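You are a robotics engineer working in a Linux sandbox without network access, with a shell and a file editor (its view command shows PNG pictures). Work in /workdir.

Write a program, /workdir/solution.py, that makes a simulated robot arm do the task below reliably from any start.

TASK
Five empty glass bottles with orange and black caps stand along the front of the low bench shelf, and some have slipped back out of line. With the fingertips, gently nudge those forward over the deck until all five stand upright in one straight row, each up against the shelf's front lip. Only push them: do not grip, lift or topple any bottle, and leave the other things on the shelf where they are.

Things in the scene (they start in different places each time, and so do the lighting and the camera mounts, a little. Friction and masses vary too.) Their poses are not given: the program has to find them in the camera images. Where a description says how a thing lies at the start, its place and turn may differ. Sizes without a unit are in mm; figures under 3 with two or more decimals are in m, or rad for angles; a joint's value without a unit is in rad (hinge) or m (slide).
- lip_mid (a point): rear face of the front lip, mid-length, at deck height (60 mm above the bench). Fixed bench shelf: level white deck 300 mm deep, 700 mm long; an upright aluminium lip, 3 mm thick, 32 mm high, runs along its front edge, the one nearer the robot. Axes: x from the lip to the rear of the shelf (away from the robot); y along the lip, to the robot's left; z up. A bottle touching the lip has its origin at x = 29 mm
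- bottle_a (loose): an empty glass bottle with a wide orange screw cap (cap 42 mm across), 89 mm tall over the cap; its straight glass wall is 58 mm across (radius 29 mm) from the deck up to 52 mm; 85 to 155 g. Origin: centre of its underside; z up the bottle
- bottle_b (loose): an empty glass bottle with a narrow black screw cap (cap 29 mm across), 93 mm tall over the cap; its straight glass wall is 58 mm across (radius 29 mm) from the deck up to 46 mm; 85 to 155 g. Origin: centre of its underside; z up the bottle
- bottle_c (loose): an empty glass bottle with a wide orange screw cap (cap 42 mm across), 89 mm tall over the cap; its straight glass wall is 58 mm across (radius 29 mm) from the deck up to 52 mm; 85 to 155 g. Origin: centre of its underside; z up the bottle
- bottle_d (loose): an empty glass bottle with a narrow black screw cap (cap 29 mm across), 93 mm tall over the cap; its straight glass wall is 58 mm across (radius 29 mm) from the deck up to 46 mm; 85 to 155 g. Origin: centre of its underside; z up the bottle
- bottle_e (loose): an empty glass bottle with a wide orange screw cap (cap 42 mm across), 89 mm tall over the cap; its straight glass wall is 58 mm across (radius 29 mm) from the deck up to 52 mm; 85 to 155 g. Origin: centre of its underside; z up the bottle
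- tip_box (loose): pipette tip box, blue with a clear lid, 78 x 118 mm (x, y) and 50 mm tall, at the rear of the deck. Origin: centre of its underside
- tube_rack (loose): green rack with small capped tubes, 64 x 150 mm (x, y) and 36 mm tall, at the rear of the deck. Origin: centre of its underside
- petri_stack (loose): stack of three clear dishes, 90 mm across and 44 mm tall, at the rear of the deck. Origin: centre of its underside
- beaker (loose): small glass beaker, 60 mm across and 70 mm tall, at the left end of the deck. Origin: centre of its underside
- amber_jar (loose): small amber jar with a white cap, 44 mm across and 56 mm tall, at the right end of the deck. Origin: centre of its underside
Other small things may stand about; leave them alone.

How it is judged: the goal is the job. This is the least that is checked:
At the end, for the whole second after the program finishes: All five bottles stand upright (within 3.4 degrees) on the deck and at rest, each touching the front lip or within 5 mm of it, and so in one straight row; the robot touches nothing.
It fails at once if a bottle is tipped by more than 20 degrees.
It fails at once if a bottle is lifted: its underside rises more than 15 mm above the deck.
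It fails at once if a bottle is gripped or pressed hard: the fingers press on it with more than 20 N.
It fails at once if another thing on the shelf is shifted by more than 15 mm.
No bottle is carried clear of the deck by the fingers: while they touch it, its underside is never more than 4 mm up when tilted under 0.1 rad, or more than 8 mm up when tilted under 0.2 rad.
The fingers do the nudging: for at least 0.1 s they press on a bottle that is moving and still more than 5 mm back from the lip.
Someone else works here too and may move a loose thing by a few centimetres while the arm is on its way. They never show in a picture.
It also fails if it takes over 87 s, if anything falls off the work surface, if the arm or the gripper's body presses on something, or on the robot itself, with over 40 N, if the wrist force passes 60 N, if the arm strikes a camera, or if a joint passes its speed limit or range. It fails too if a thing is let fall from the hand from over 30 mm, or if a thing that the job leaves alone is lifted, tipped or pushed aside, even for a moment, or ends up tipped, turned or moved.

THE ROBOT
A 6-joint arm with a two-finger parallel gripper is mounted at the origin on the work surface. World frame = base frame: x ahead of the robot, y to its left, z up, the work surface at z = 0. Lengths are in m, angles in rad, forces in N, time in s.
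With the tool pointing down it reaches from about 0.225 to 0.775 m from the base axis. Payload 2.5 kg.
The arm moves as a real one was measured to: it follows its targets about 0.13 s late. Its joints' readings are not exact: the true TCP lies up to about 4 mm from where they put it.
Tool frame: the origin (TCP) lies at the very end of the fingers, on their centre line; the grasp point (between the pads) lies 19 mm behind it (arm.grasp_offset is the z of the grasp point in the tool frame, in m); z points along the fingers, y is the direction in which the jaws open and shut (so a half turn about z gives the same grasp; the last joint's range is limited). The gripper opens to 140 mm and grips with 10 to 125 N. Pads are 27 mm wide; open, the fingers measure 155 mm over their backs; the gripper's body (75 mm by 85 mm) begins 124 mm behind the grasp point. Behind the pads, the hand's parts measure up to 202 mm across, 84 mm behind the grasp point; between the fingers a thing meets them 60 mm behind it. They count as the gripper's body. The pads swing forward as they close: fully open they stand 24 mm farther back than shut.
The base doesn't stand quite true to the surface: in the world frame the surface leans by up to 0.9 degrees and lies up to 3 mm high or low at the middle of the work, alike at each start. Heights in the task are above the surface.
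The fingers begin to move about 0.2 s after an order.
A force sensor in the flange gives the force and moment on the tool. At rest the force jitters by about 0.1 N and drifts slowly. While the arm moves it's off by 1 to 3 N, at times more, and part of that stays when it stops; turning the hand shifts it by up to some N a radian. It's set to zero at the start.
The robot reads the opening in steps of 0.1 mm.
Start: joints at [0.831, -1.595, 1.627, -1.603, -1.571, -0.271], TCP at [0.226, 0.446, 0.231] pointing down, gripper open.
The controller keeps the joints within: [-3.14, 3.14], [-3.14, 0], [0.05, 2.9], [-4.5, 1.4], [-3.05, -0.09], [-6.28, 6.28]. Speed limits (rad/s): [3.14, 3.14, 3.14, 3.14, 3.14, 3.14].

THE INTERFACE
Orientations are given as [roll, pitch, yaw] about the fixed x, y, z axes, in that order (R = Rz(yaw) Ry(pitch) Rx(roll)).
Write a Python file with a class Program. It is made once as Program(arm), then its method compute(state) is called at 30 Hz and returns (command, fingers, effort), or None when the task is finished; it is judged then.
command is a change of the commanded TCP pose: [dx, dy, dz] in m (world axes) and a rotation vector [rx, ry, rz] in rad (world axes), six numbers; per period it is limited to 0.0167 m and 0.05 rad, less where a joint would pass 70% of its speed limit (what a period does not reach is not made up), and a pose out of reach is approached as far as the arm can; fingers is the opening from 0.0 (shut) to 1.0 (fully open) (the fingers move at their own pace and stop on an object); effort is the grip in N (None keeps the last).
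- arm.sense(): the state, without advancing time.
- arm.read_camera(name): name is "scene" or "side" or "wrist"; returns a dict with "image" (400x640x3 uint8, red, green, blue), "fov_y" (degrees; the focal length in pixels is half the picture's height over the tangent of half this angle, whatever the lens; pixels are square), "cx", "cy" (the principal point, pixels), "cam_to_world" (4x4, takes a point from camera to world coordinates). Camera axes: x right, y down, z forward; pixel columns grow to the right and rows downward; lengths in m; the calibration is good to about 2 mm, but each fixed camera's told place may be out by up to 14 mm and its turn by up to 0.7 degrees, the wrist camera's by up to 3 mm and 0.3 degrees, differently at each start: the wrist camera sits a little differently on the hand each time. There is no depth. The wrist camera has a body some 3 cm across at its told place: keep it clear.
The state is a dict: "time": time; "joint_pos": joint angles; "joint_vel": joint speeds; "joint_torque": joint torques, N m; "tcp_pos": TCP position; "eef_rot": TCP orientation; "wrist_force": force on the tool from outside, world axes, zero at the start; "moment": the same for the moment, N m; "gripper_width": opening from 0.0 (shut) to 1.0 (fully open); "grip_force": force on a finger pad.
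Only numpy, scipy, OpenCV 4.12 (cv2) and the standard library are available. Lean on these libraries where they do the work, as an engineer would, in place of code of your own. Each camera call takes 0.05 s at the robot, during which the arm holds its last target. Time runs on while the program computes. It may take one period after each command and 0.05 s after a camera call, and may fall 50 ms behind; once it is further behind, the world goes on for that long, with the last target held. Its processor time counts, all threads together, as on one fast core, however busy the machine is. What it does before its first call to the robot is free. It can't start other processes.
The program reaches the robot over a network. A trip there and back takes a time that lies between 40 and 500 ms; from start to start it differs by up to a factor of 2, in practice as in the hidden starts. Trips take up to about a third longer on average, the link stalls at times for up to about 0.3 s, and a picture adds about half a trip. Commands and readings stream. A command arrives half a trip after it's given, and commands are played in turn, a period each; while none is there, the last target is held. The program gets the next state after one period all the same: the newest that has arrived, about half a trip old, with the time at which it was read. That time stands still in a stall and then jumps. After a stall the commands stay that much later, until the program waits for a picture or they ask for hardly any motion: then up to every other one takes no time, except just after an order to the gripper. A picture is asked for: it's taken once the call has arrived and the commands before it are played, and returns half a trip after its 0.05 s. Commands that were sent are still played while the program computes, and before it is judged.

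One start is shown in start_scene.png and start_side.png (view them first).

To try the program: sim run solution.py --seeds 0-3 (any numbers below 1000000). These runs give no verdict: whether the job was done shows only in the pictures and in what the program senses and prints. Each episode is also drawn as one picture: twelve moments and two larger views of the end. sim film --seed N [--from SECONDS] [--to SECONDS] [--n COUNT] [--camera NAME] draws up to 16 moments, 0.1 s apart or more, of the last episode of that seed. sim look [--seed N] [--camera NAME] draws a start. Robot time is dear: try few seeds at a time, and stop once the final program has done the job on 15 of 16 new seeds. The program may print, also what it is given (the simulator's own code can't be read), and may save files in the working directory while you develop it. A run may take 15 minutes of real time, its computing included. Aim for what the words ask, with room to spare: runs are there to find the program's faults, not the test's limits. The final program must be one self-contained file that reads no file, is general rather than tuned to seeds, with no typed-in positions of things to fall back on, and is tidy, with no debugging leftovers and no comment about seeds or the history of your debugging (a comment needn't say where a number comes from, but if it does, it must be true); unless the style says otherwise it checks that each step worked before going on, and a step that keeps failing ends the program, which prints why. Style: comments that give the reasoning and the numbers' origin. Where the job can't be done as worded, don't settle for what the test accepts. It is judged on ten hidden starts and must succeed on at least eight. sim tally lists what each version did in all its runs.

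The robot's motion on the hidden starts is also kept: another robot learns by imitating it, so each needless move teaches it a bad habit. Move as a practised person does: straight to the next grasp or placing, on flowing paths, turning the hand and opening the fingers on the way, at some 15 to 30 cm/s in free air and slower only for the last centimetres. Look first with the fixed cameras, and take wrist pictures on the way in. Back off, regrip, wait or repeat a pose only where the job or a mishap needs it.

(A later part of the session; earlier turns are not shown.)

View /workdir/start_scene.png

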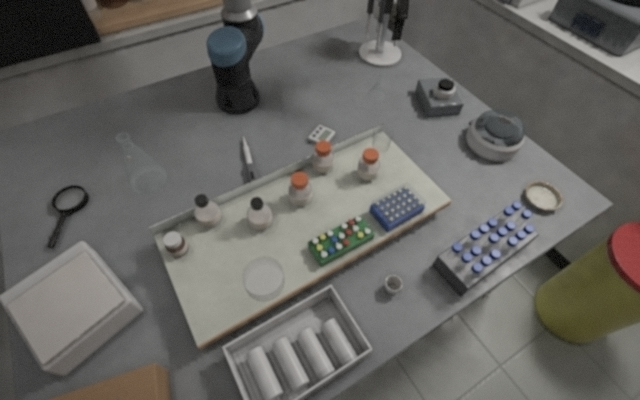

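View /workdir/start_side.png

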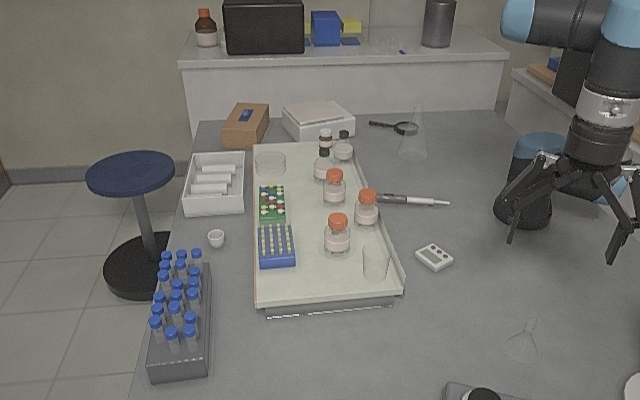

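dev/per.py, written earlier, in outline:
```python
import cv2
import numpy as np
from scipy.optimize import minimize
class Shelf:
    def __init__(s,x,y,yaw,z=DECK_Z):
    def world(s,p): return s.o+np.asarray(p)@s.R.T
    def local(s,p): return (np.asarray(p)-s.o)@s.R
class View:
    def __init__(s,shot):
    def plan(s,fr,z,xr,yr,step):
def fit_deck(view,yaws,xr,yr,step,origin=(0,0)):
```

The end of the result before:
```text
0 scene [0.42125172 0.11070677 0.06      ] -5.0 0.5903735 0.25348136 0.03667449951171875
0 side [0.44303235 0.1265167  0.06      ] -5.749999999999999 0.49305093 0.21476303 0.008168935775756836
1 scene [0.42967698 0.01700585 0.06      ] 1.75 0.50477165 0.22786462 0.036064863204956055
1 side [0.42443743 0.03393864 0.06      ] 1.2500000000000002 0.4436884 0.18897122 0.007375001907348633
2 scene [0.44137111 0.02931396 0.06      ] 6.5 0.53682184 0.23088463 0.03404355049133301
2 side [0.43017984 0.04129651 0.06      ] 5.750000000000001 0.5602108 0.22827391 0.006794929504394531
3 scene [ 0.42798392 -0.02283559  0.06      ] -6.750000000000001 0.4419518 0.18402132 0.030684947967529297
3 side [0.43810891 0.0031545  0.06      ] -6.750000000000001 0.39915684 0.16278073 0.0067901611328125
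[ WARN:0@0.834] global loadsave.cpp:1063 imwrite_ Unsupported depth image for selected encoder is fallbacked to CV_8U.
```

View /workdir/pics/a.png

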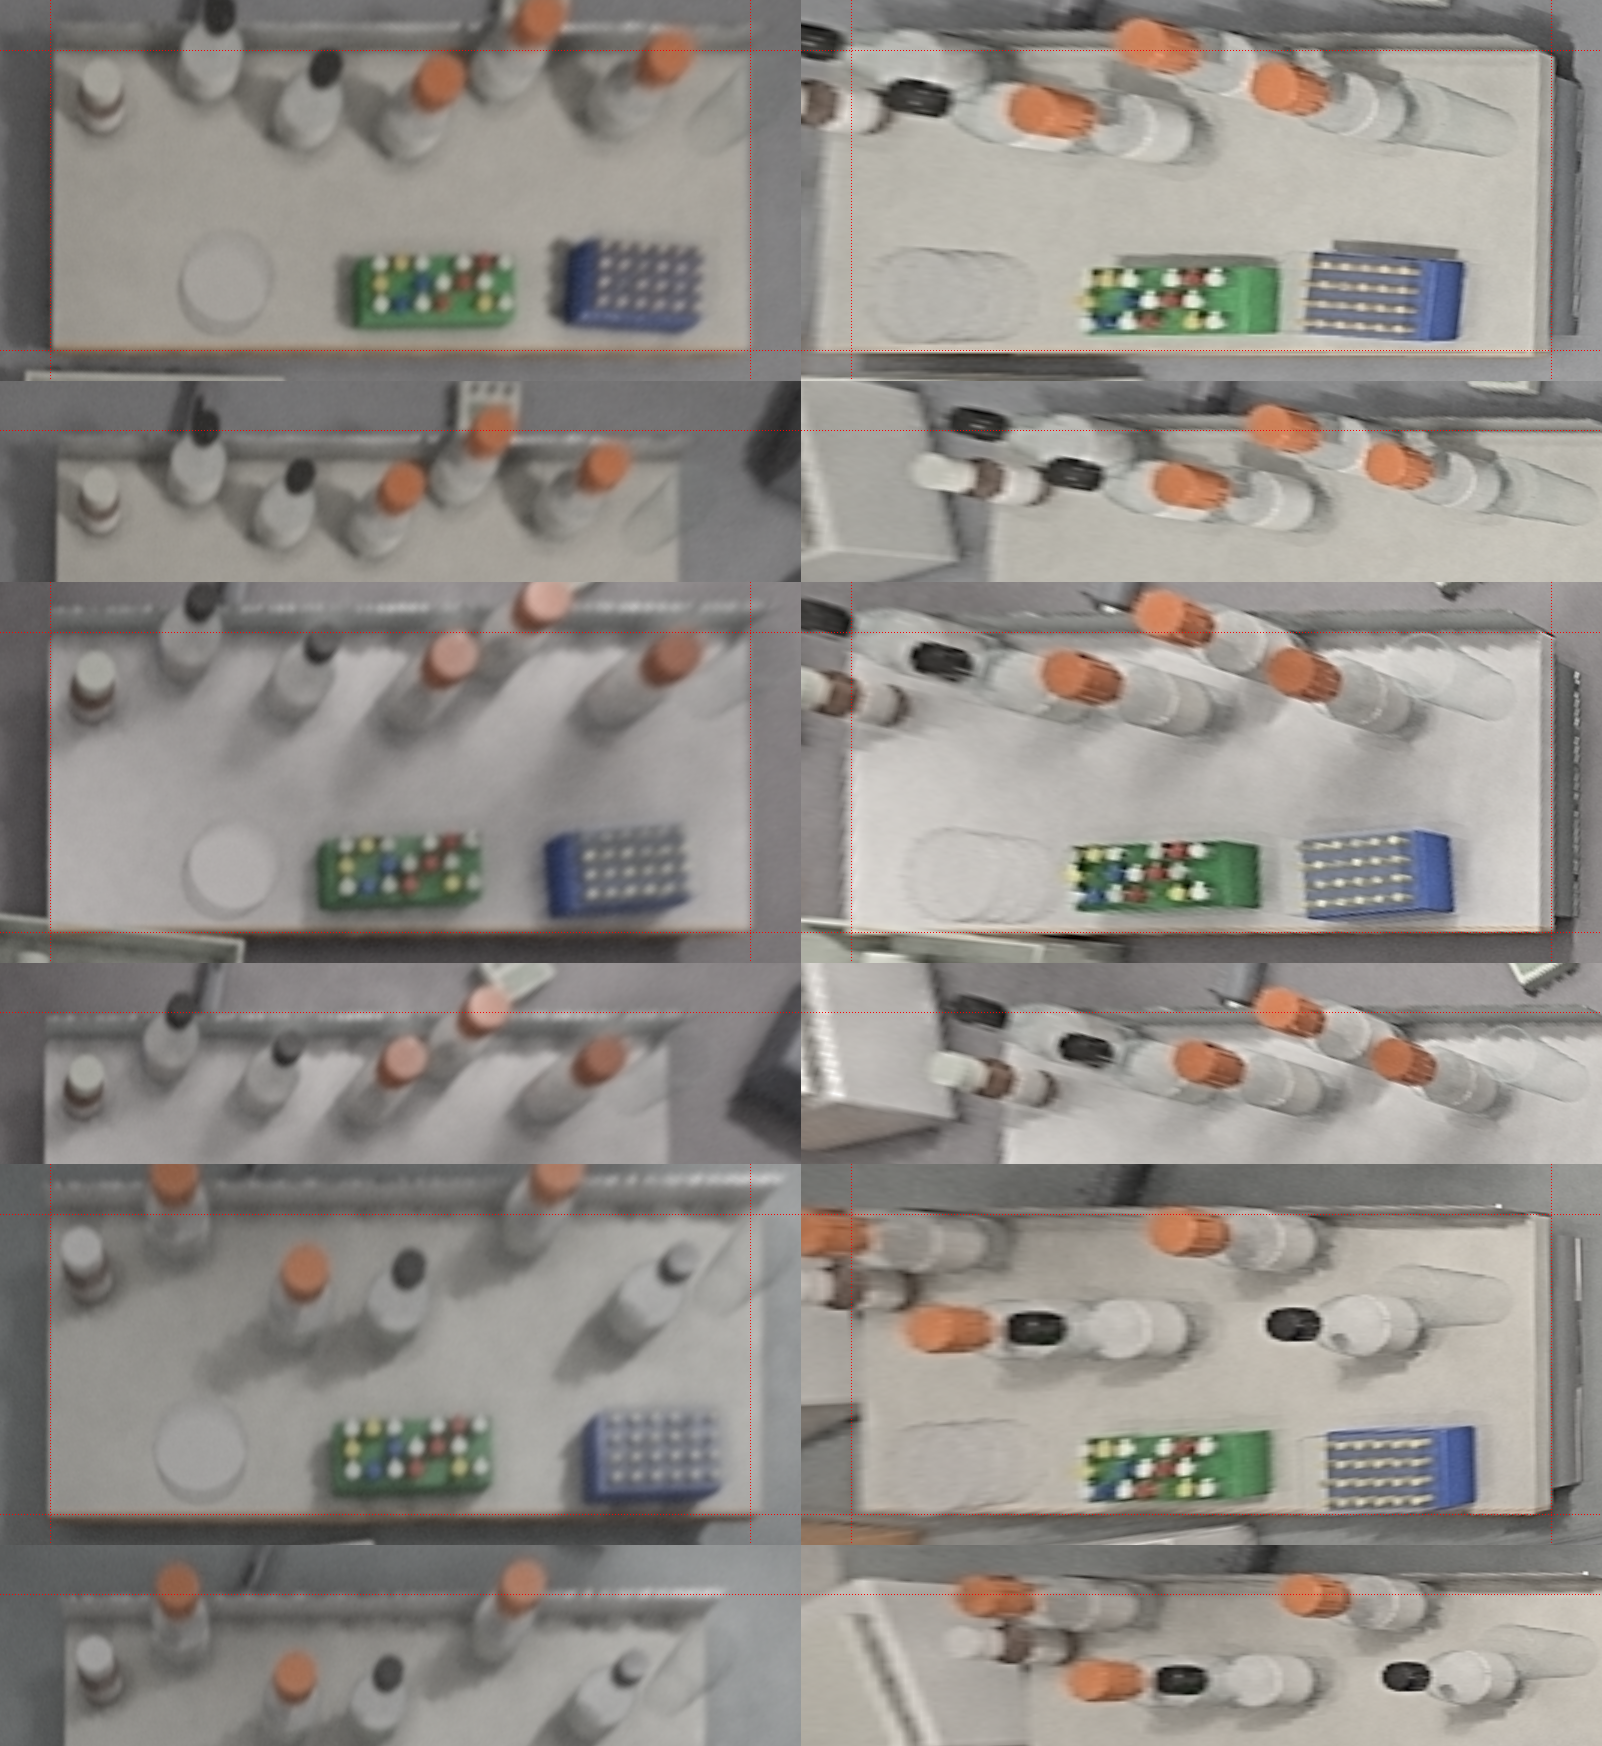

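```bash
cd /workdir; cat >> dev/per.py <<'E'
def disc(r):
    n=int(np.ceil(r));y,x=np.mgrid[-n:n+1,-n:n+1];k=np.clip(r+.5-np.hypot(x,y),0,1).astype('f4');return k/k.sum()
def cap_maps(view,sh,step=.002):
    im=view.plan(sh,.082,(0,.18),(-.34,.34),step)
    r,g,b=cv2.split(im)
    white=np.percentile(g,75)
    orange=np.clip((r-g)/(r+10)/.3,0,1)*(g>b)
    dark=np.clip((.75-im.max(2)/white)/.4,0,1)
    o=cv2.filter2D(orange,-1,disc(.019/step))
    k=cv2.filter2D(dark,-1,disc(.012/step))-.7*cv2.filter2D(dark,-1,disc(.024/step))
    return o,np.clip(k,0,1)
def find_bottles(views,shs,step=.002):
    m=[cap_maps(v,s) for v,s in zip(views,shs)]
    out=[];taken=np.zeros_like(m[0][0],'u1')
    for kind,n in((0,3),(1,2)):
        sc=m[0][kind]*cv2.dilate(m[1][kind],np.ones((5,25)))
        for _ in range(n):
            sc[taken>0]=0
            i,j=np.unravel_index(sc.argmax(),sc.shape);out.append((kind,i*step,-.34+j*step,sc[i,j]))
            cv2.circle(taken,(int(j),int(i)),int(.05/step),1,-1)
    return sorted(out,key=lambda b:-b[2])
E
cat dev/per.py > dev/probe.py; cat >> dev/probe.py <<'E'
import pickle,os
from scipy.spatial.transform import Rotation as Rot
class Program:
    def __init__(s,arm): s.arm=arm;s.g=None;s.shots=[];s.log=[]
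    def compute(s,st):
        s.st=st
        if s.g is None:
            s.p=np.array(st['tcp_pos']);s.R=Rot.from_euler('xyz',st['eef_rot']);s.g=s.run()
        s.log.append((st,s.p.copy()))
        c=next(s.g,None)
        if c is None:
            pickle.dump((s.shots,s.log,s.sh.o,s.sh.yaw,s.b),open('/workdir/data/probe_%d.pkl'%(s.sh.o[1]*1e4),'wb'));return None
        return c,24/140,10
    def move(s,p,R,T):
        p0,R0=s.p.copy(),s.R;w=(R*R0.inv()).as_rotvec();n=int(T*30)
        for i in range(1,n+1):
            u=i/n;u=u*u*(3-2*u);q=p0+u*(p-p0);Rn=Rot.from_rotvec(w*u)*R0
            c=np.r_[q-s.p,(Rn*s.R.inv()).as_rotvec()];s.p,s.R=q,Rn;yield c
    def shot(s,n):
        c=s.arm.read_camera(n);s.shots.append((n,c,s.arm.sense(),s.p.copy(),s.R.as_matrix()));return View(c)
    def run(s):
        vs=[s.shot('scene'),s.shot('side')]
        a=find_shelf(vs[0])[0];b=find_shelf(vs[1],a)[0];s.b=find_bottles(vs,[a,b]);print(np.round(s.b,3))
        s.sh=sh=Shelf(*(a.o+b.o)[:2]/2-[0,.008],(a.yaw+b.yaw)/2)
        R=Rot.from_euler('xyz',[np.pi,np.radians(-12),np.pi+sh.yaw]);print(R.as_matrix())
        T=2.4
        for k,x,y,_ in s.b:
            if x<.04: continue
            yield from s.move(sh.world([x+.05,y,.125]),R,T);T=1.
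            s.shot('wrist')
        for i in range(10): yield np.zeros(6)
        s.shot('wrist')
        yield from s.move(sh.world([.1,0,.22]),R,1.2)
        s.shot('wrist');s.shot('scene');s.shot('side')
E
python3 - <<'E'
from scipy.spatial.transform import Rotation as Rot
import numpy as np
print(Rot.from_euler('xyz',[np.pi,np.radians(-12),np.pi]).as_matrix().round(2))
E
sim run dev/probe.py --seeds 0-3; ls data
```

```text
[[-0.98  0.   -0.21]
 [ 0.    1.    0.  ]
 [ 0.21  0.   -0.98]]
seed 0: ran (10.21 s, 0.06 s of it while the program computed)
  peaks (forces smoothed over 0.04 s; joint_speed as a share of its limit): {'wrist_N': 1.49, 'joint_speed': 0.55}
  printed:
    [[ 1.     0.11   0.224  0.139]
     [ 0.     0.026  0.118  0.839]
     [ 1.     0.112 -0.014  0.321]
     [ 0.     0.112 -0.106  0.921]
     [ 0.     0.026 -0.224  0.949]]
    [[-9.71367529e-01  1.17537397e-01 -2.06470542e-01]
     [ 1.14968923e-01  9.93068457e-01  2.44373990e-02]
     [ 2.07911691e-01  1.19695920e-16 -9.78147601e-01]]
seed 1: ran (10.45 s, 0.06 s of it while the program computed)
  peaks (forces smoothed over 0.04 s; joint_speed as a share of its limit): {'wrist_N': 1.25, 'joint_speed': 0.56}
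  printed:
    [[ 0.     0.08   0.196  0.908]
     [ 0.     0.036  0.078  0.707]
     [ 0.     0.084 -0.004  0.74 ]
     [ 1.     0.07  -0.116  0.277]
     [ 1.     0.032 -0.222  0.352]]
    [[-9.72563829e-01 -1.06697923e-01 -2.06724823e-01]
     [-1.04366317e-01  9.94291483e-01 -2.21837456e-02]
     [ 2.07911691e-01  1.19695920e-16 -9.78147601e-01]]
seed 2: ran (9.55 s, 0.05 s of it while the program computed)
  peaks (forces smoothed over 0.04 s; joint_speed as a share of its limit): {'wrist_N': 1.24, 'joint_speed': 0.5}
  printed:
    [[ 1.     0.096  0.212  0.431]
     [ 0.     0.028  0.104  0.985]
     [ 1.     0.086 -0.002  0.388]
     [ 0.     0.122 -0.106  0.985]
     [ 0.     0.03  -0.214  0.985]]
    [[-9.73846620e-01  9.36739085e-02 -2.06997489e-01]
     [ 9.16269089e-02  9.95602932e-01  1.94759007e-02]
     [ 2.07911691e-01  1.17961196e-16 -9.78147601e-01]]
seed 3: ran (10.36 s, 0.06 s of it while the program computed)
  peaks (forces smoothed over 0.04 s; joint_speed as a share of its limit): {'wrist_N': 1.27, 'joint_speed': 0.55}
  printed:
    [[ 0.     0.066  0.204  0.989]
     [ 0.     0.03   0.092  0.985]
     [ 0.     0.086  0.002  0.991]
     [ 1.     0.074 -0.1    0.415]
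     [ 1.     0.03  -0.194  0.351]]
    [[-9.77812414e-01 -2.61769483e-02 -2.07840445e-01]
     [-2.56049192e-02  9.99657325e-01 -5.44249358e-03]
     [ 2.07911691e-01  1.19695920e-16 -9.78147601e-01]]
seed 0 drawn, picture: /workdir/pics/film_8_0.png
seed 1 drawn, picture: /workdir/pics/film_8_1.png
seed 2 drawn, picture: /workdir/pics/film_8_2.png
seed 3 drawn, picture: /workdir/pics/film_8_3.png
4 run
cap0.pkl
cap1.pkl
cap2.pkl
cap3.pkl
probe_-178.pkl
probe_1106.pkl
probe_174.pkl
probe_273.pkl
```

```bash
cd /workdir; cat > dev/v4.py <<'E'
import pickle,glob,cv2,numpy as np
rows=[]
np.set_printoptions(precision=4,suppress=True)
from scipy.spatial.transform import Rotation as Rot
for f in sorted(glob.glob('data/probe*')):
    shots,log,*_=pickle.load(open(f,'rb'))
    w=[s for s in shots if s[0]=='wrist']
    for n,c,st,p,R in w:
        T=c['cam_to_world'];print(st['time'],R.T@(T[:3,3]-p),st['tcp_pos']-p,st['wrist_force'],st['gripper_width'])
    rows.append(np.hstack([w[i][1]['image'] for i in (0,2,4)]))
cv2.imwrite('pics/a.png',np.vstack(rows)[...,::-1])
E
python3 dev/v4.py
```

View /workdir/pics/a.png

View /workdir/pics/film_8_0.png

```text
3.3417 [ 0.076   0.0091 -0.2249] [-0.0006  0.0003 -0.0001] [-9.9595 -9.6388  1.2614] 0.17174999999999999
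4.65 [ 0.0716  0.0185 -0.2256] [ 0.0003  0.002  -0.    ] [-9.6781 -9.9092  1.1428] 0.17174999999999999
6.0 [ 0.0717  0.0108 -0.2255] [ 0.0001  0.0005 -0.    ] [-9.2331 -9.0439  1.8453] 0.17174999999999999
6.65 [ 0.0717  0.006  -0.2255] [ 0.  0. -0.] [-9.8501 -8.9346  1.0047] 0.17174999999999999
8.2 [ 0.0687  0.002  -0.2226] [ 0.0003 -0.0005 -0.0003] [-10.0235  -9.4051   1.6597] 0.17174999999999999
3.1333 [ 0.0757  0.008  -0.225 ] [-0.0007  0.0002 -0.0001] [-1.1935  2.749   0.1254] 0.17174999999999999
4.3917 [ 0.071   0.0165 -0.2258] [0.0004 0.0019 0.0001] [-1.6666  1.9717  0.0905] 0.17174999999999999
5.65 [ 0.0735  0.0115 -0.2251] [-0.0003  0.001  -0.0001] [-1.3343  2.8043 -0.3985] 0.17174999999999999
6.2333 [ 0.0717  0.006  -0.2255] [-0.  0. -0.] [-1.3886  2.6357  0.2467] 0.17174999999999999
7.7083 [ 0.0683  0.002  -0.2227] [ 0.0005 -0.0007 -0.0005] [-1.5593  2.5454 -0.6365] 0.17174999999999999
3.35 [ 0.0749  0.0093 -0.2252] [-0.0005  0.0003 -0.    ] [-3.0131 -1.0934 -0.4856] 0.17174999999999999
4.6917 [ 0.0726  0.0166 -0.2253] [-0.0002  0.0017 -0.0001] [-2.523  -1.3219  0.0539] 0.17174999999999999
6.05 [ 0.071   0.0114 -0.2257] [ 0.0001  0.0007 -0.    ] [-2.972  -0.7751  0.2186] 0.17174999999999999
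6.7333 [ 0.0717  0.006  -0.2255] [ 0. -0. -0.] [-2.3931 -0.219   0.0428] 0.17174999999999999
8.3 [ 0.0701  0.0022 -0.2223] [ 0.0002 -0.0005 -0.0005] [-2.9804 -0.8193  0.4247] 0.17174999999999999
3.4167 [ 0.0748  0.0095 -0.2253] [-0.0003  0.0002 -0.    ] [-0.1945 10.4969 -0.1447] 0.17174999999999999
4.7667 [ 0.0717  0.0165 -0.2255] [-0.0001  0.0013 -0.    ] [-0.2718 10.0959 -0.3857] 0.17174999999999999
6.1333 [ 0.0711  0.0108 -0.2256] [ 0.      0.0006 -0.    ] [-0.2232 10.3771 -0.8425] 0.17174999999999999
6.8167 [ 0.0717  0.006  -0.2255] [-0. -0. -0.] [-1.0164 10.3841 -0.824 ] 0.17174999999999999
8.3833 [ 0.0702  0.0016 -0.2223] [ 0.0002 -0.0005 -0.0004] [-0.6476  9.9383 -0.0374] 0.17174999999999999
```

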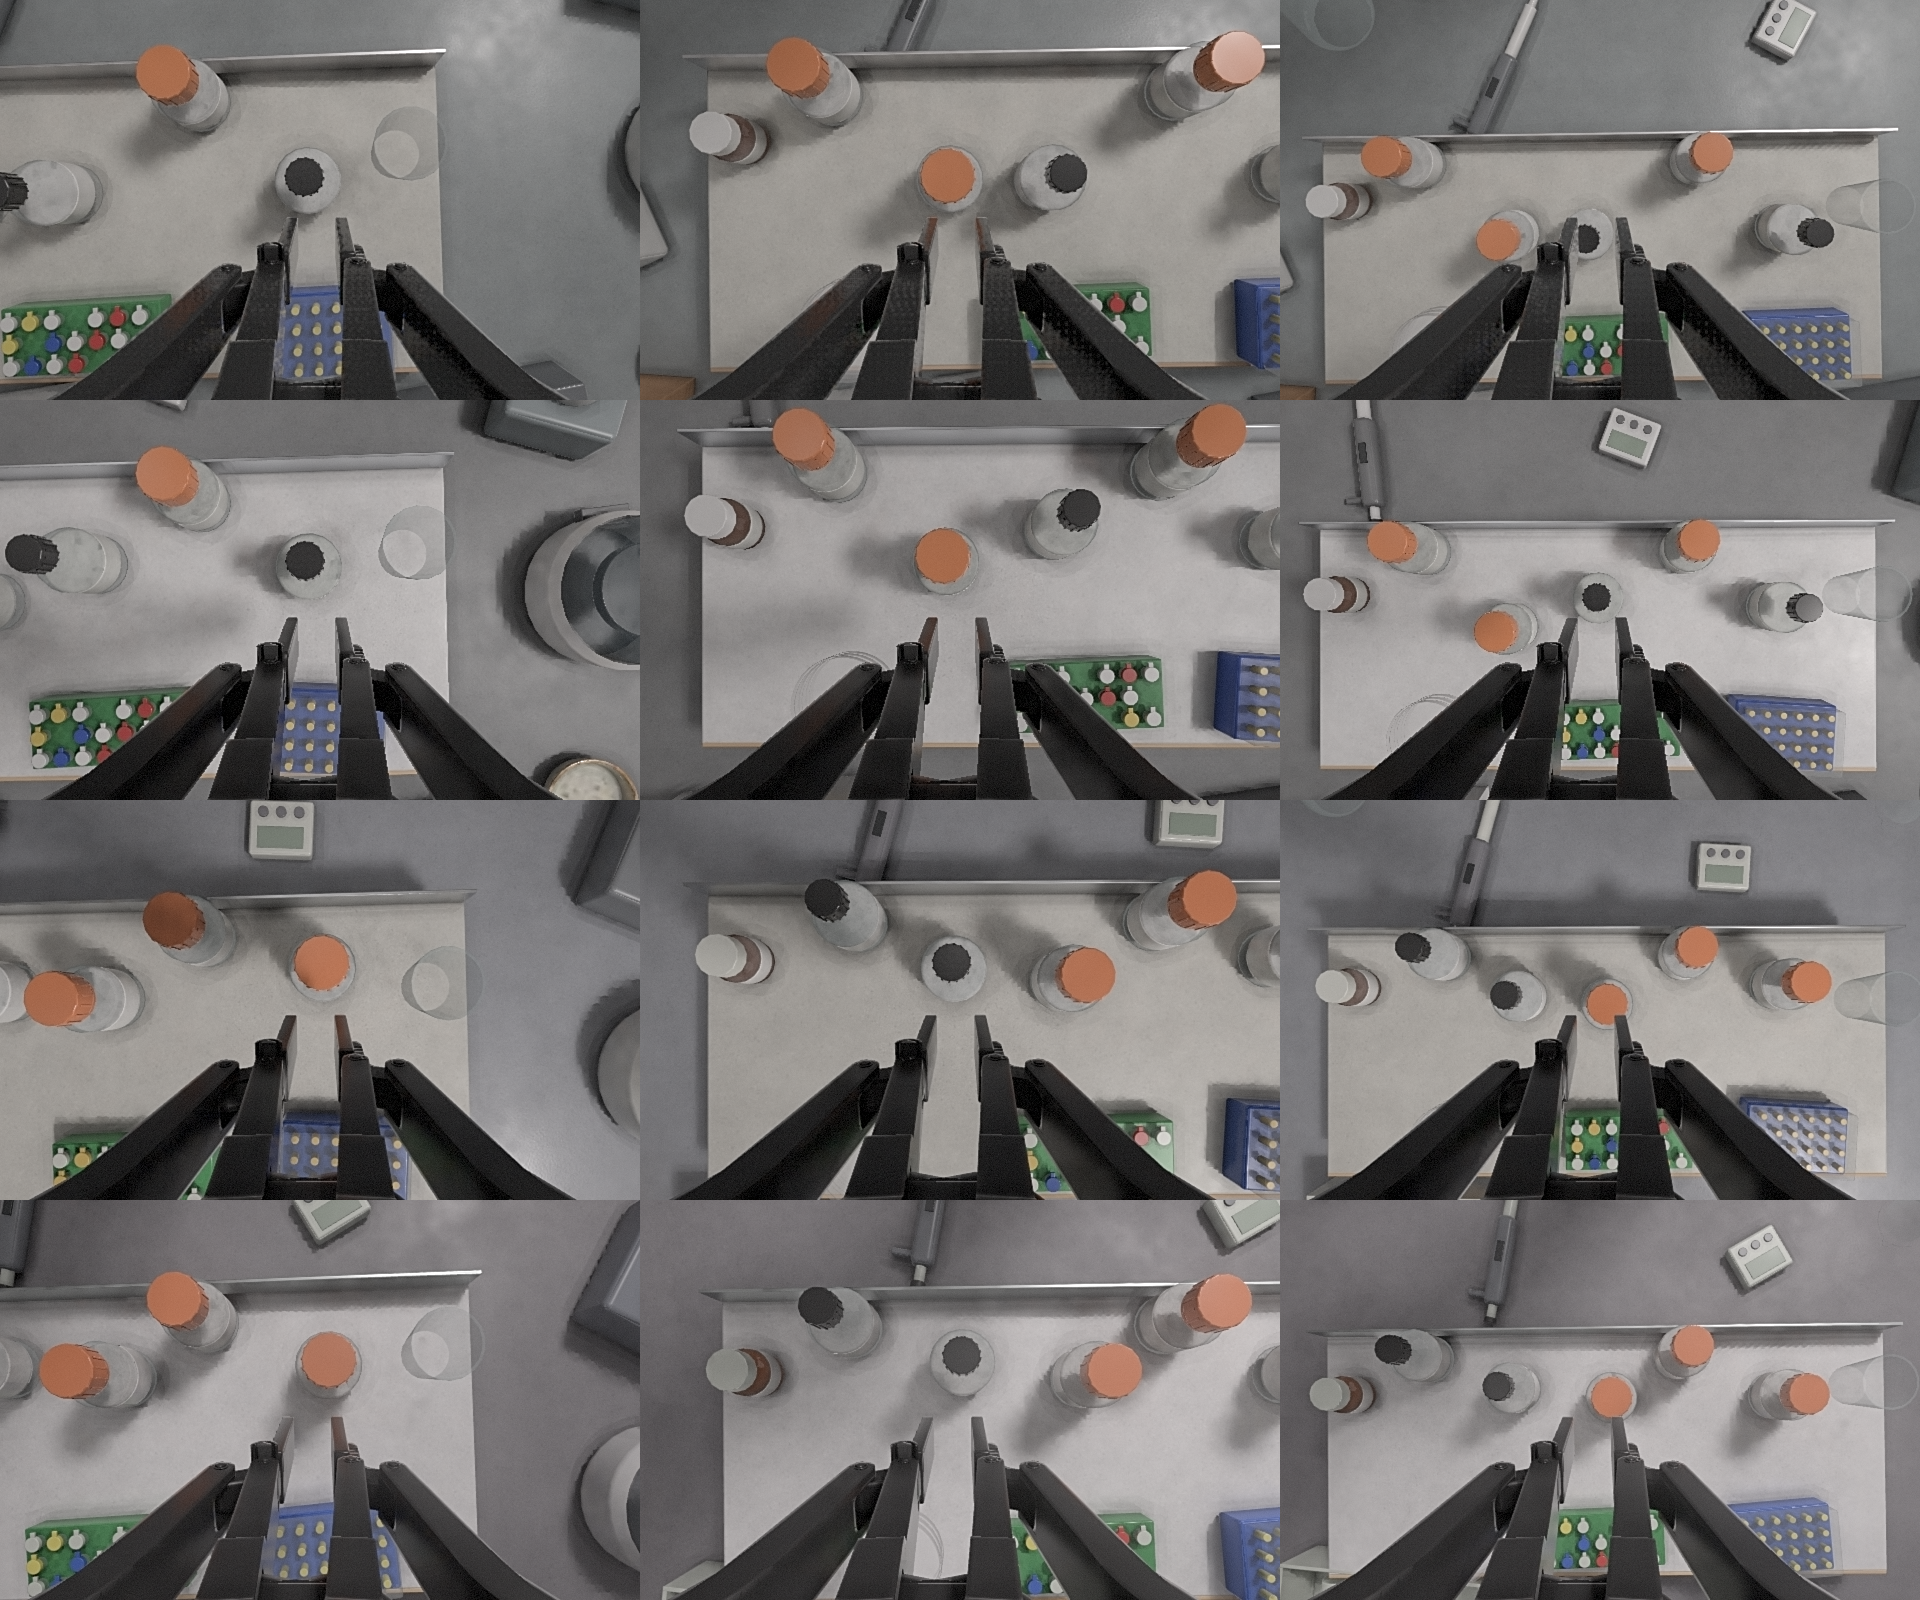

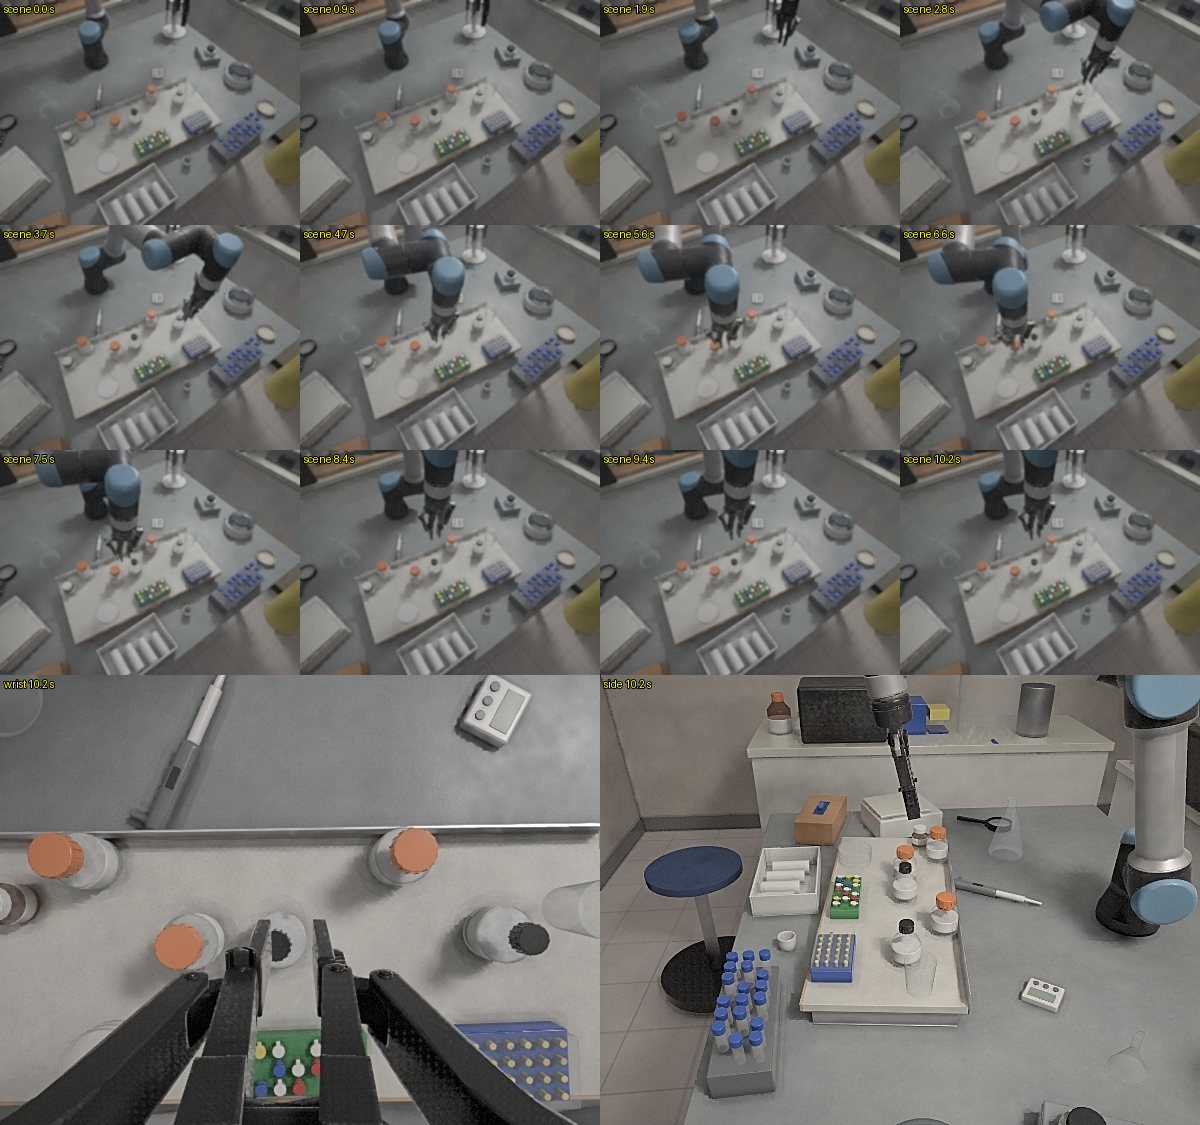

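```bash
cd /workdir; cat > dev/v5.py <<'E'
import pickle,glob,sys;sys.path.insert(0,'dev')
from per import *
rows=[]
for f in sorted(glob.glob('data/probe*')):
    shots,log,o,yaw,b=pickle.load(open(f,'rb'));sh=Shelf(o[0],o[1],yaw)
    w=[s for s in shots if s[0]=='wrist']
    for i in (0,2,4):
        v=View(w[i][1]);y=sh.local(v.pos)[1]
        a=v.plan(sh,0,(-.035,.025),(y-.25,y+.25),.0005)
        c=v.plan(sh,0,(.28,.32),(y-.25,y+.25),.0005)
        a[70,::8]=(255,0,0);c[40,::8]=(255,0,0)
        rows.append(np.vstack([a,c,c[:4]*0]))
cv2.imwrite('pics/a.png',np.hstack([np.vstack(rows[:6]),np.vstack(rows[6:])])[...,::-1].astype('u1'))
rows=[]
for f in sorted(glob.glob('data/probe*')):
    shots,*_=pickle.load(open(f,'rb'));w=[s for s in shots if s[0]=='wrist']
    v=View(w[3][1]);p,R=w[3][3:5]
    im=cv2.resize(v.image[190:280,260:380],None,fx=6,fy=6,interpolation=cv2.INTER_CUBIC)
    for s in(-1,1):
      for x in (.0135,-.0135):
        q=v.K@v.R.T@(p+R@[x,s*.012,0]-v.pos);u=(q[:2]/q[2]-[260,190]+.5)*6;cv2.circle(im,tuple(u.astype(int).tolist()),3,(255,0,0),-1)
    rows.append(im)
cv2.imwrite('pics/b.png',np.vstack([np.hstack(rows[:2]),np.hstack(rows[2:])])[...,::-1])
E
python3 dev/v5.py
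```

View /workdir/pics/a.png

View /workdir/pics/b.png

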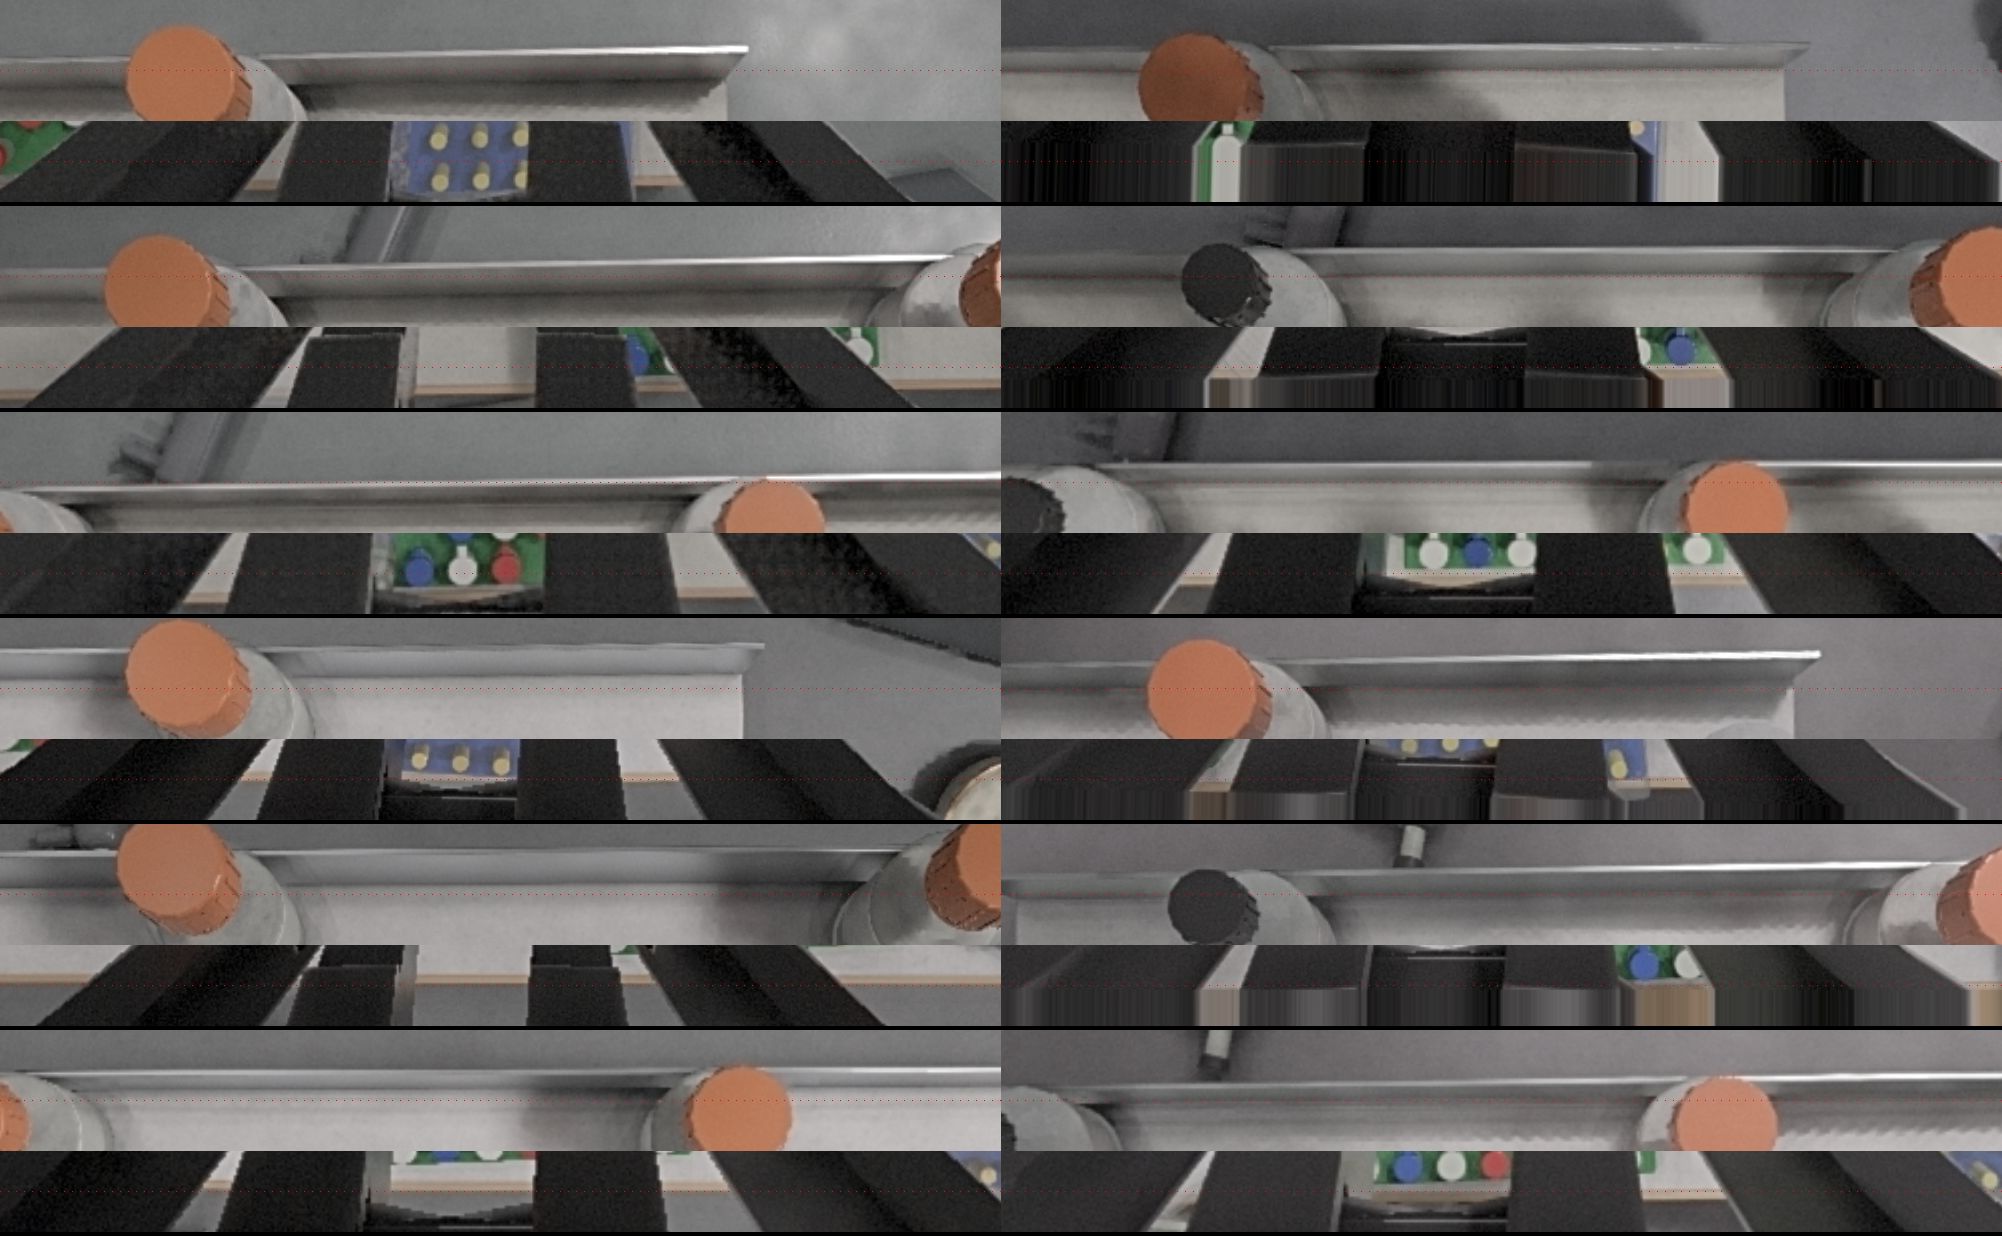

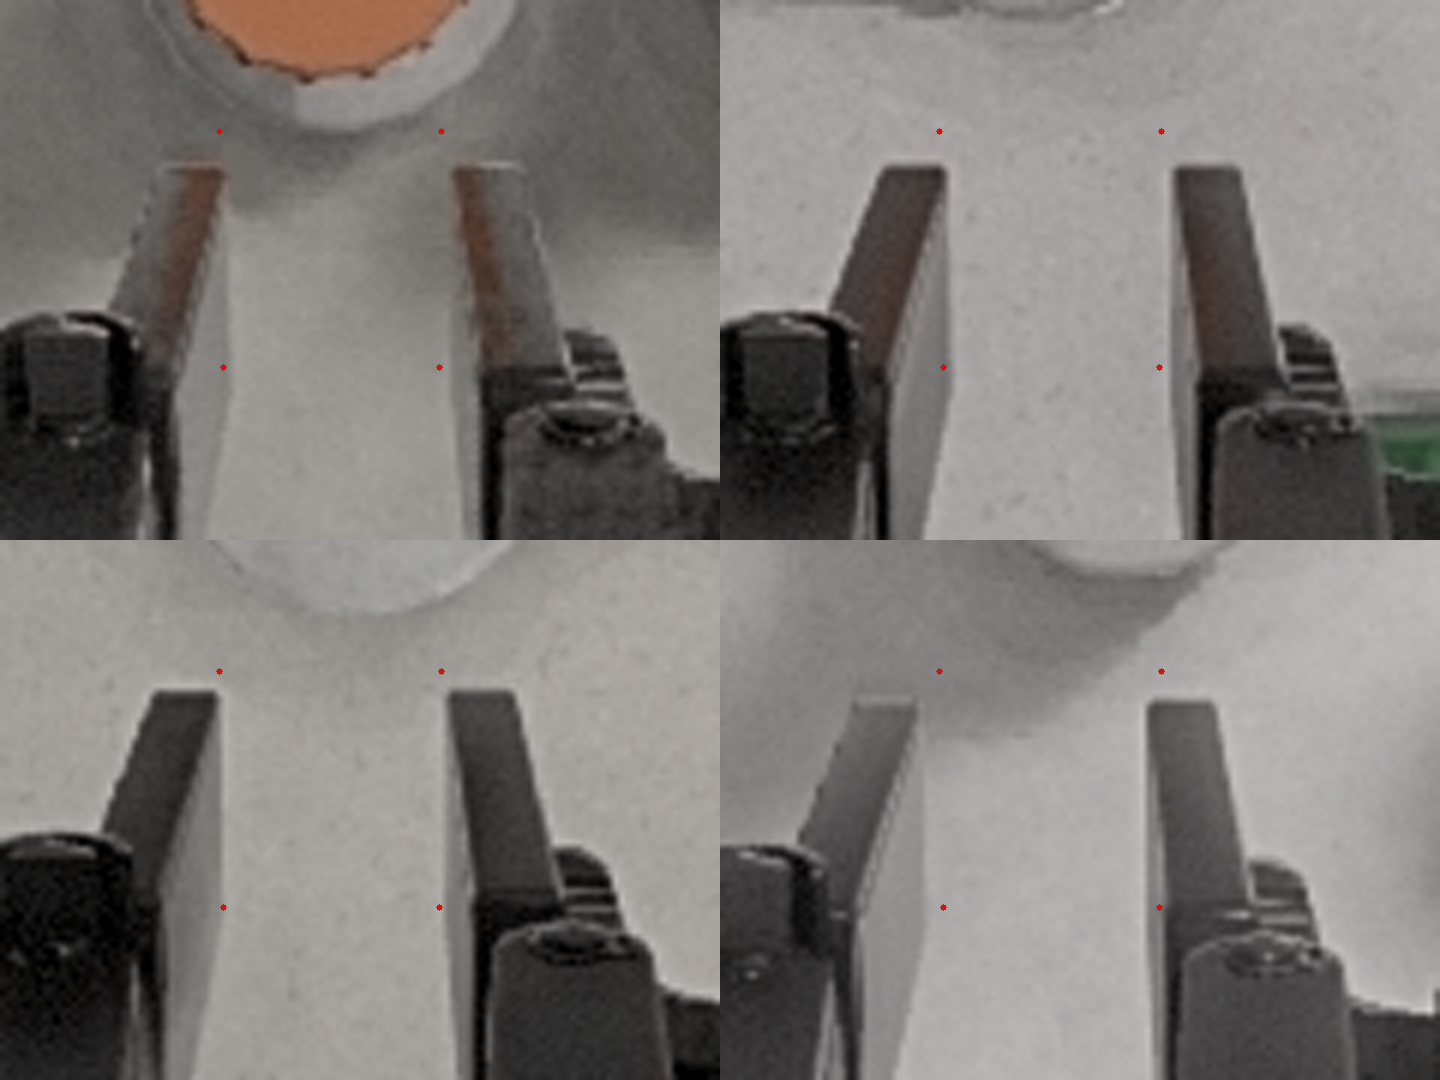

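```bash
cd /workdir; cat > dev/w.py <<'E'
import pickle,glob,sys,time;sys.path.insert(0,'dev')
from per import *
from scipy.optimize import least_squares
cv2.setNumThreads(1)
def find_lip(v,sh,reach=.03):
    step=.0005;y=sh.local(v.pos)[1];y0,y1=max(y-.24,-.33),min(y+.24,.33)
    g=np.log(v.plan(sh,.032,(-reach-.012,reach+.012),(y0,y1),step)[...,1]+10)
    g=cv2.resize(g,(48,g.shape[0]),interpolation=cv2.INTER_AREA);g=cv2.blur(g,(1,3))
    ys=y0+(np.arange(48)+.5)/48*(y1-y0)
    a,b=g-np.roll(g,6,0),g-np.roll(g,-6,0)
    ridge=np.clip(np.minimum(a,b),-.02,.12)+.25*np.clip(a,-.1,.2)
    xs=np.arange(-reach,reach,step/2);sl=np.radians(np.arange(-3,3,.05));ym=(y0+y1)/2
    rows=(xs[None,:,None]+sl[:,None,None]*(ys-ym)+reach+.012)/step
    s=cv2.remap(ridge,np.broadcast_to(np.arange(48,dtype='f4'),rows.shape).reshape(-1,48).copy(),rows.reshape(-1,48).astype('f4'),cv2.INTER_LINEAR).mean(1).reshape(len(sl),-1) if rows.shape[0]*rows.shape[1]<32000 else None
    s=cv2.GaussianBlur(s,(0,0),1.5)
    i,j=np.unravel_index(s.argmax(),s.shape)
    o=sh.world([xs[j]+.0015-sl[i]*ym,0,0]);t=s.copy();t[:,max(j-20,0):j+20]=0
    return Shelf(o[0],o[1],sh.yaw-sl[i],sh.o[2]),s[i,j],t.max()
CAPR=(.021,.0145);CAPH=(.089,.093)
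def fit_cap(v,sh,kind,xy,reach=.02):
    step=.0005;r=CAPR[kind];h=r+reach+.004
    im=v.plan(sh,CAPH[kind],(xy[0]-h,xy[0]+h),(xy[1]-h,xy[1]+h),step)
    im=cv2.GaussianBlur(np.log(im+20),(0,0),1)
    gx,gy=cv2.Sobel(im,-1,0,1)/8,cv2.Sobel(im,-1,1,0)/8
    xx,xy_,yy=(gx*gx).sum(2),(gx*gy).sum(2),(gy*gy).sum(2);n=xx+yy;w=1/(np.sqrt(n+1e-9)*(np.sqrt(n)+.06))
    best=[]
    rs=r*np.array([.94,.97,1,1.03,1.06])
    for rr in rs:
        m=int(r*1.06/step)+4;X,Y=np.mgrid[-m:m+1,-m:m+1].astype('f4');d=np.hypot(X,Y)+1e-6
        k=np.exp(-.5*((d-rr/step)/.9)**2).astype('f4');k/=k.sum()
        s=cv2.filter2D((xx-yy)*w,-1,k*(X*X-Y*Y)/d/d)+cv2.filter2D(2*xy_*w,-1,k*2*X*Y/d/d)
        s=s[m:-m,m:-m];i,j=np.unravel_index(s.argmax(),s.shape);best.append((s[i,j],xy[0]-h+(i+m)*step,xy[1]-h+(j+m)*step))
    best=np.array(best);k=int(np.clip(best[:,0].argmax(),1,3));a,b,c=best[k-1:k+2,0]
    return best[k,1:],best[k,0],rs[k]+.03*r*(a-c)/(2*(a-2*b+c))
if __name__=='__main__':
  np.set_printoptions(precision=1,suppress=True)
  for f in sorted(glob.glob('data/probe*')):
    shots,log,o,yaw,B=pickle.load(open(f,'rb'));sh0=Shelf(o[0],o[1],yaw);print(f)
    rays={}
    for s in shots:
        if s[0]!='wrist':continue
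        v=View(s[1]);t=time.time();sh,sc,s2=find_lip(v,sh0);yc=sh.local(v.pos)[1]
        txt='lip %.1f yaw %.2f sc %.3f %.3f cam %s|'%(sh0.local(sh.world([0,yc,0]))[0]*1e3,np.degrees(sh.yaw),sc,s2,sh.local(v.pos)*1e3)
        for n,(k,x,y,_) in enumerate(B):
            if abs(y-yc)>.65*(v.pos[2]-.15):continue
            p,q,r=fit_cap(v,sh,k,(x,y));txt+=' %d%s%s q%.2f r%.2f'%(n,'OK'[k],p*1e3,q,r*1e3)
            rays.setdefault(n,[]).append((v.pos,sh.world([*p,CAPH[k]])))
        print(txt)
    for n,rr in rays.items():
        if np.ptp([a[1] for a,b in rr])<.08: continue
        A=0;b=0
        for c,p in rr:
            d=(p-c)/np.linalg.norm(p-c);M=np.eye(3)-np.outer(d,d);A=A+M;b=b+M@c
        P=np.linalg.solve(A,b);print('  tri',n,P*1e3,'dz %.1f'%((P[2]-.06-CAPH[B[n][0]])*1e3))
E
python3 dev/w.py
```

```text
data/probe_-178.pkl
lip 5.2 yaw -5.70 sc 0.136 0.027 cam [127.2 230.8 360.8]| 0K[112.5 215.5] q0.66 r14.40 1O[ 28.5 112. ] q0.49 r20.13
lip 7.5 yaw -5.75 sc 0.144 0.022 cam [131.4   2.2 360.5]| 1O[ 28.5 111.5] q0.52 r19.51 2K[114.5 -19. ] q0.66 r14.10 3O[ 114.  -109.5] q0.49 r20.18
lip 8.3 yaw -5.80 sc 0.133 0.018 cam [130.5 -97.4 360.5]| 2K[115. -21.] q0.63 r15.12 3O[ 114.5 -109. ] q0.47 r22.60 4O[  28.5 -224.5] q0.47 r20.08
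lip 8.4 yaw -5.80 sc 0.135 0.021 cam [ 130.4 -102.2  360.5]| 2K[115. -21.] q0.63 r15.10 3O[ 115. -109.] q0.47 r26.40 4O[  28.  -224.5] q0.46 r20.05
lip 7.0 yaw -5.85 sc 0.162 0.029 cam [ 72.1   0.9 452.1]| 0K[112.5 217.5] q0.50 r17.27 1O[ 29.5 112. ] q0.48 r18.89 2K[115. -19.] q0.58 r13.95 3O[ 114. -107.] q0.40 r21.65 4O[  28. -224.] q0.44 r20.25
  tri 0 [574.8 184.8 154.8] dz 1.8
  tri 1 [480.8  89.5 148.7] dz -0.3
  tri 2 [552.2 -49.7 148.5] dz -4.5
  tri 3 [ 542.8 -138.6  147.5] dz -1.5
  tri 4 [ 444.7 -245.2  147.9] dz -1.1
data/probe_1106.pkl
lip -3.6 yaw -5.72 sc 0.074 0.029 cam [122.4 220.8 360.9]| 0K[ 95.5 206. ] q0.67 r14.16 1O[ 27.5 100. ] q0.45 r20.12
lip -5.7 yaw -5.02 sc 0.113 0.027 cam [119.2  13.7 360.6]| 1O[28.5 97.5] q0.47 r19.71 2K[87. -7.] q0.65 r14.10 3O[ 120.5 -111. ] q0.40 r20.32
lip -5.0 yaw -5.07 sc 0.075 0.029 cam [151.9 -95.3 360.5]| 2K[87.5 -8.5] q0.55 r15.01 3O[ 120.5 -112. ] q0.52 r20.32 4O[  28.5 -218.5] q0.46 r19.50
lip -5.0 yaw -5.07 sc 0.081 0.034 cam [ 153.7 -100.8  360.5]| 2K[87.5 -8.5] q0.56 r15.07 3O[ 120.5 -111.5] q0.52 r20.22 4O[  28.5 -218.5] q0.48 r19.78
lip -6.0 yaw -5.07 sc 0.136 0.029 cam [ 85.5   1.6 452. ]| 0K[ 98.5 207.5] q0.57 r13.63 1O[27.5 98.5] q0.43 r18.83 2K[86.5 -6. ] q0.65 r14.04 3O[ 120.5 -111. ] q0.41 r20.38 4O[  29.  -217.5] q0.39 r20.11
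  tri 0 [542.8 306.8 156.8] dz 3.8
  tri 1 [462.7 207.  146.3] dz -2.7
  tri 2 [511.9  96.8 147.7] dz -5.3
  tri 3 [536.6 -10.9 146.8] dz -2.2
  tri 4 [ 435.3 -109.3  147.7] dz -1.3
data/probe_174.pkl
lip -0.7 yaw 1.50 sc 0.107 0.032 cam [ 90.3 213.3 360.9]| 0O[ 65. 211.] q0.48 r19.78 1O[29. 97.] q0.47 r20.11
lip -0.7 yaw 1.70 sc 0.138 0.029 cam [112.6  18.3 360.5]| 1O[28.5 97. ] q0.55 r20.08 2O[87.  5.] q0.52 r20.29 3K[ 77.  -98.5] q0.60 r13.75
lip -0.5 yaw 2.10 sc 0.101 0.025 cam [101.9 -89.7 360.5]| 2O[86.5  4.5] q0.55 r20.08 3K[ 76. -99.] q0.68 r14.18 4K[  27. -194.] q0.51 r13.66
lip -0.7 yaw 1.80 sc 0.108 0.023 cam [101.5 -94.5 360.5]| 2O[86.5  5. ] q0.55 r20.07 3K[ 76.5 -99. ] q0.69 r14.21 4K[  28. -194.] q0.48 r12.83
lip -0.7 yaw 1.75 sc 0.133 0.031 cam [ 78.4   1.9 452. ]| 0O[ 65.  211.5] q0.57 r20.19 1O[28. 97.] q0.44 r16.52 2O[86.5  5. ] q0.42 r20.50 3K[ 76.5 -98.5] q0.66 r14.01 4K[  27.5 -193. ] q0.52 r13.88
  tri 0 [485.4 230.1 150.1] dz 1.1
  tri 1 [452.  115.2 149. ] dz 0.0
  tri 2 [512.5  25.1 149.1] dz 0.1
  tri 3 [505.6 -78.9 152.5] dz -0.5
  tri 4 [ 459.1 -176.7  149.6] dz -3.4
data/probe_273.pkl
lip -2.9 yaw 7.03 sc 0.136 0.032 cam [106.6 203.9 360.9]| 0O[ 78.5 208. ] q0.47 r20.61 1O[28.5 92. ] q0.53 r20.22
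lip -1.5 yaw 7.08 sc 0.135 0.028 cam [112.2  10.7 360.5]| 1O[28.5 91.5] q0.48 r19.12 2O[79.5  7.5] q0.50 r20.45 3K[  67.  -107.5] q0.56 r13.89
lip -0.9 yaw 7.03 sc 0.118 0.016 cam [  98.3 -106.8  360.5]| 2O[80.   7.5] q0.48 r20.16 3K[  68.  -108.5] q0.63 r14.27 4K[  28.5 -215.5] q0.56 r13.84
lip -0.8 yaw 7.03 sc 0.120 0.015 cam [  97.6 -111.6  360.5]| 2O[80.   7.5] q0.47 r20.07 3K[  68.  -108.5] q0.61 r14.36 4K[  28.5 -215.5] q0.57 r13.79
lip -1.7 yaw 6.98 sc 0.149 0.035 cam [ 79.3   0.5 452. ]| 0O[ 80. 208.] q0.51 r20.19 1O[29. 92.] q0.46 r19.64 2O[80.5  8. ] q0.47 r20.34 3K[  68. -106.] q0.60 r15.38 4K[  28.5 -214.5] q0.58 r13.88
  tri 0 [488.4 243.4 148.8] dz -0.2
  tri 1 [452.  121.8 148.6] dz -0.4
  tri 2 [512.2  44.5 148.7] dz -0.3
  tri 3 [513.9 -72.1 149.6] dz -3.4
  tri 4 [ 487.8 -183.8  151.4] dz -1.6
```

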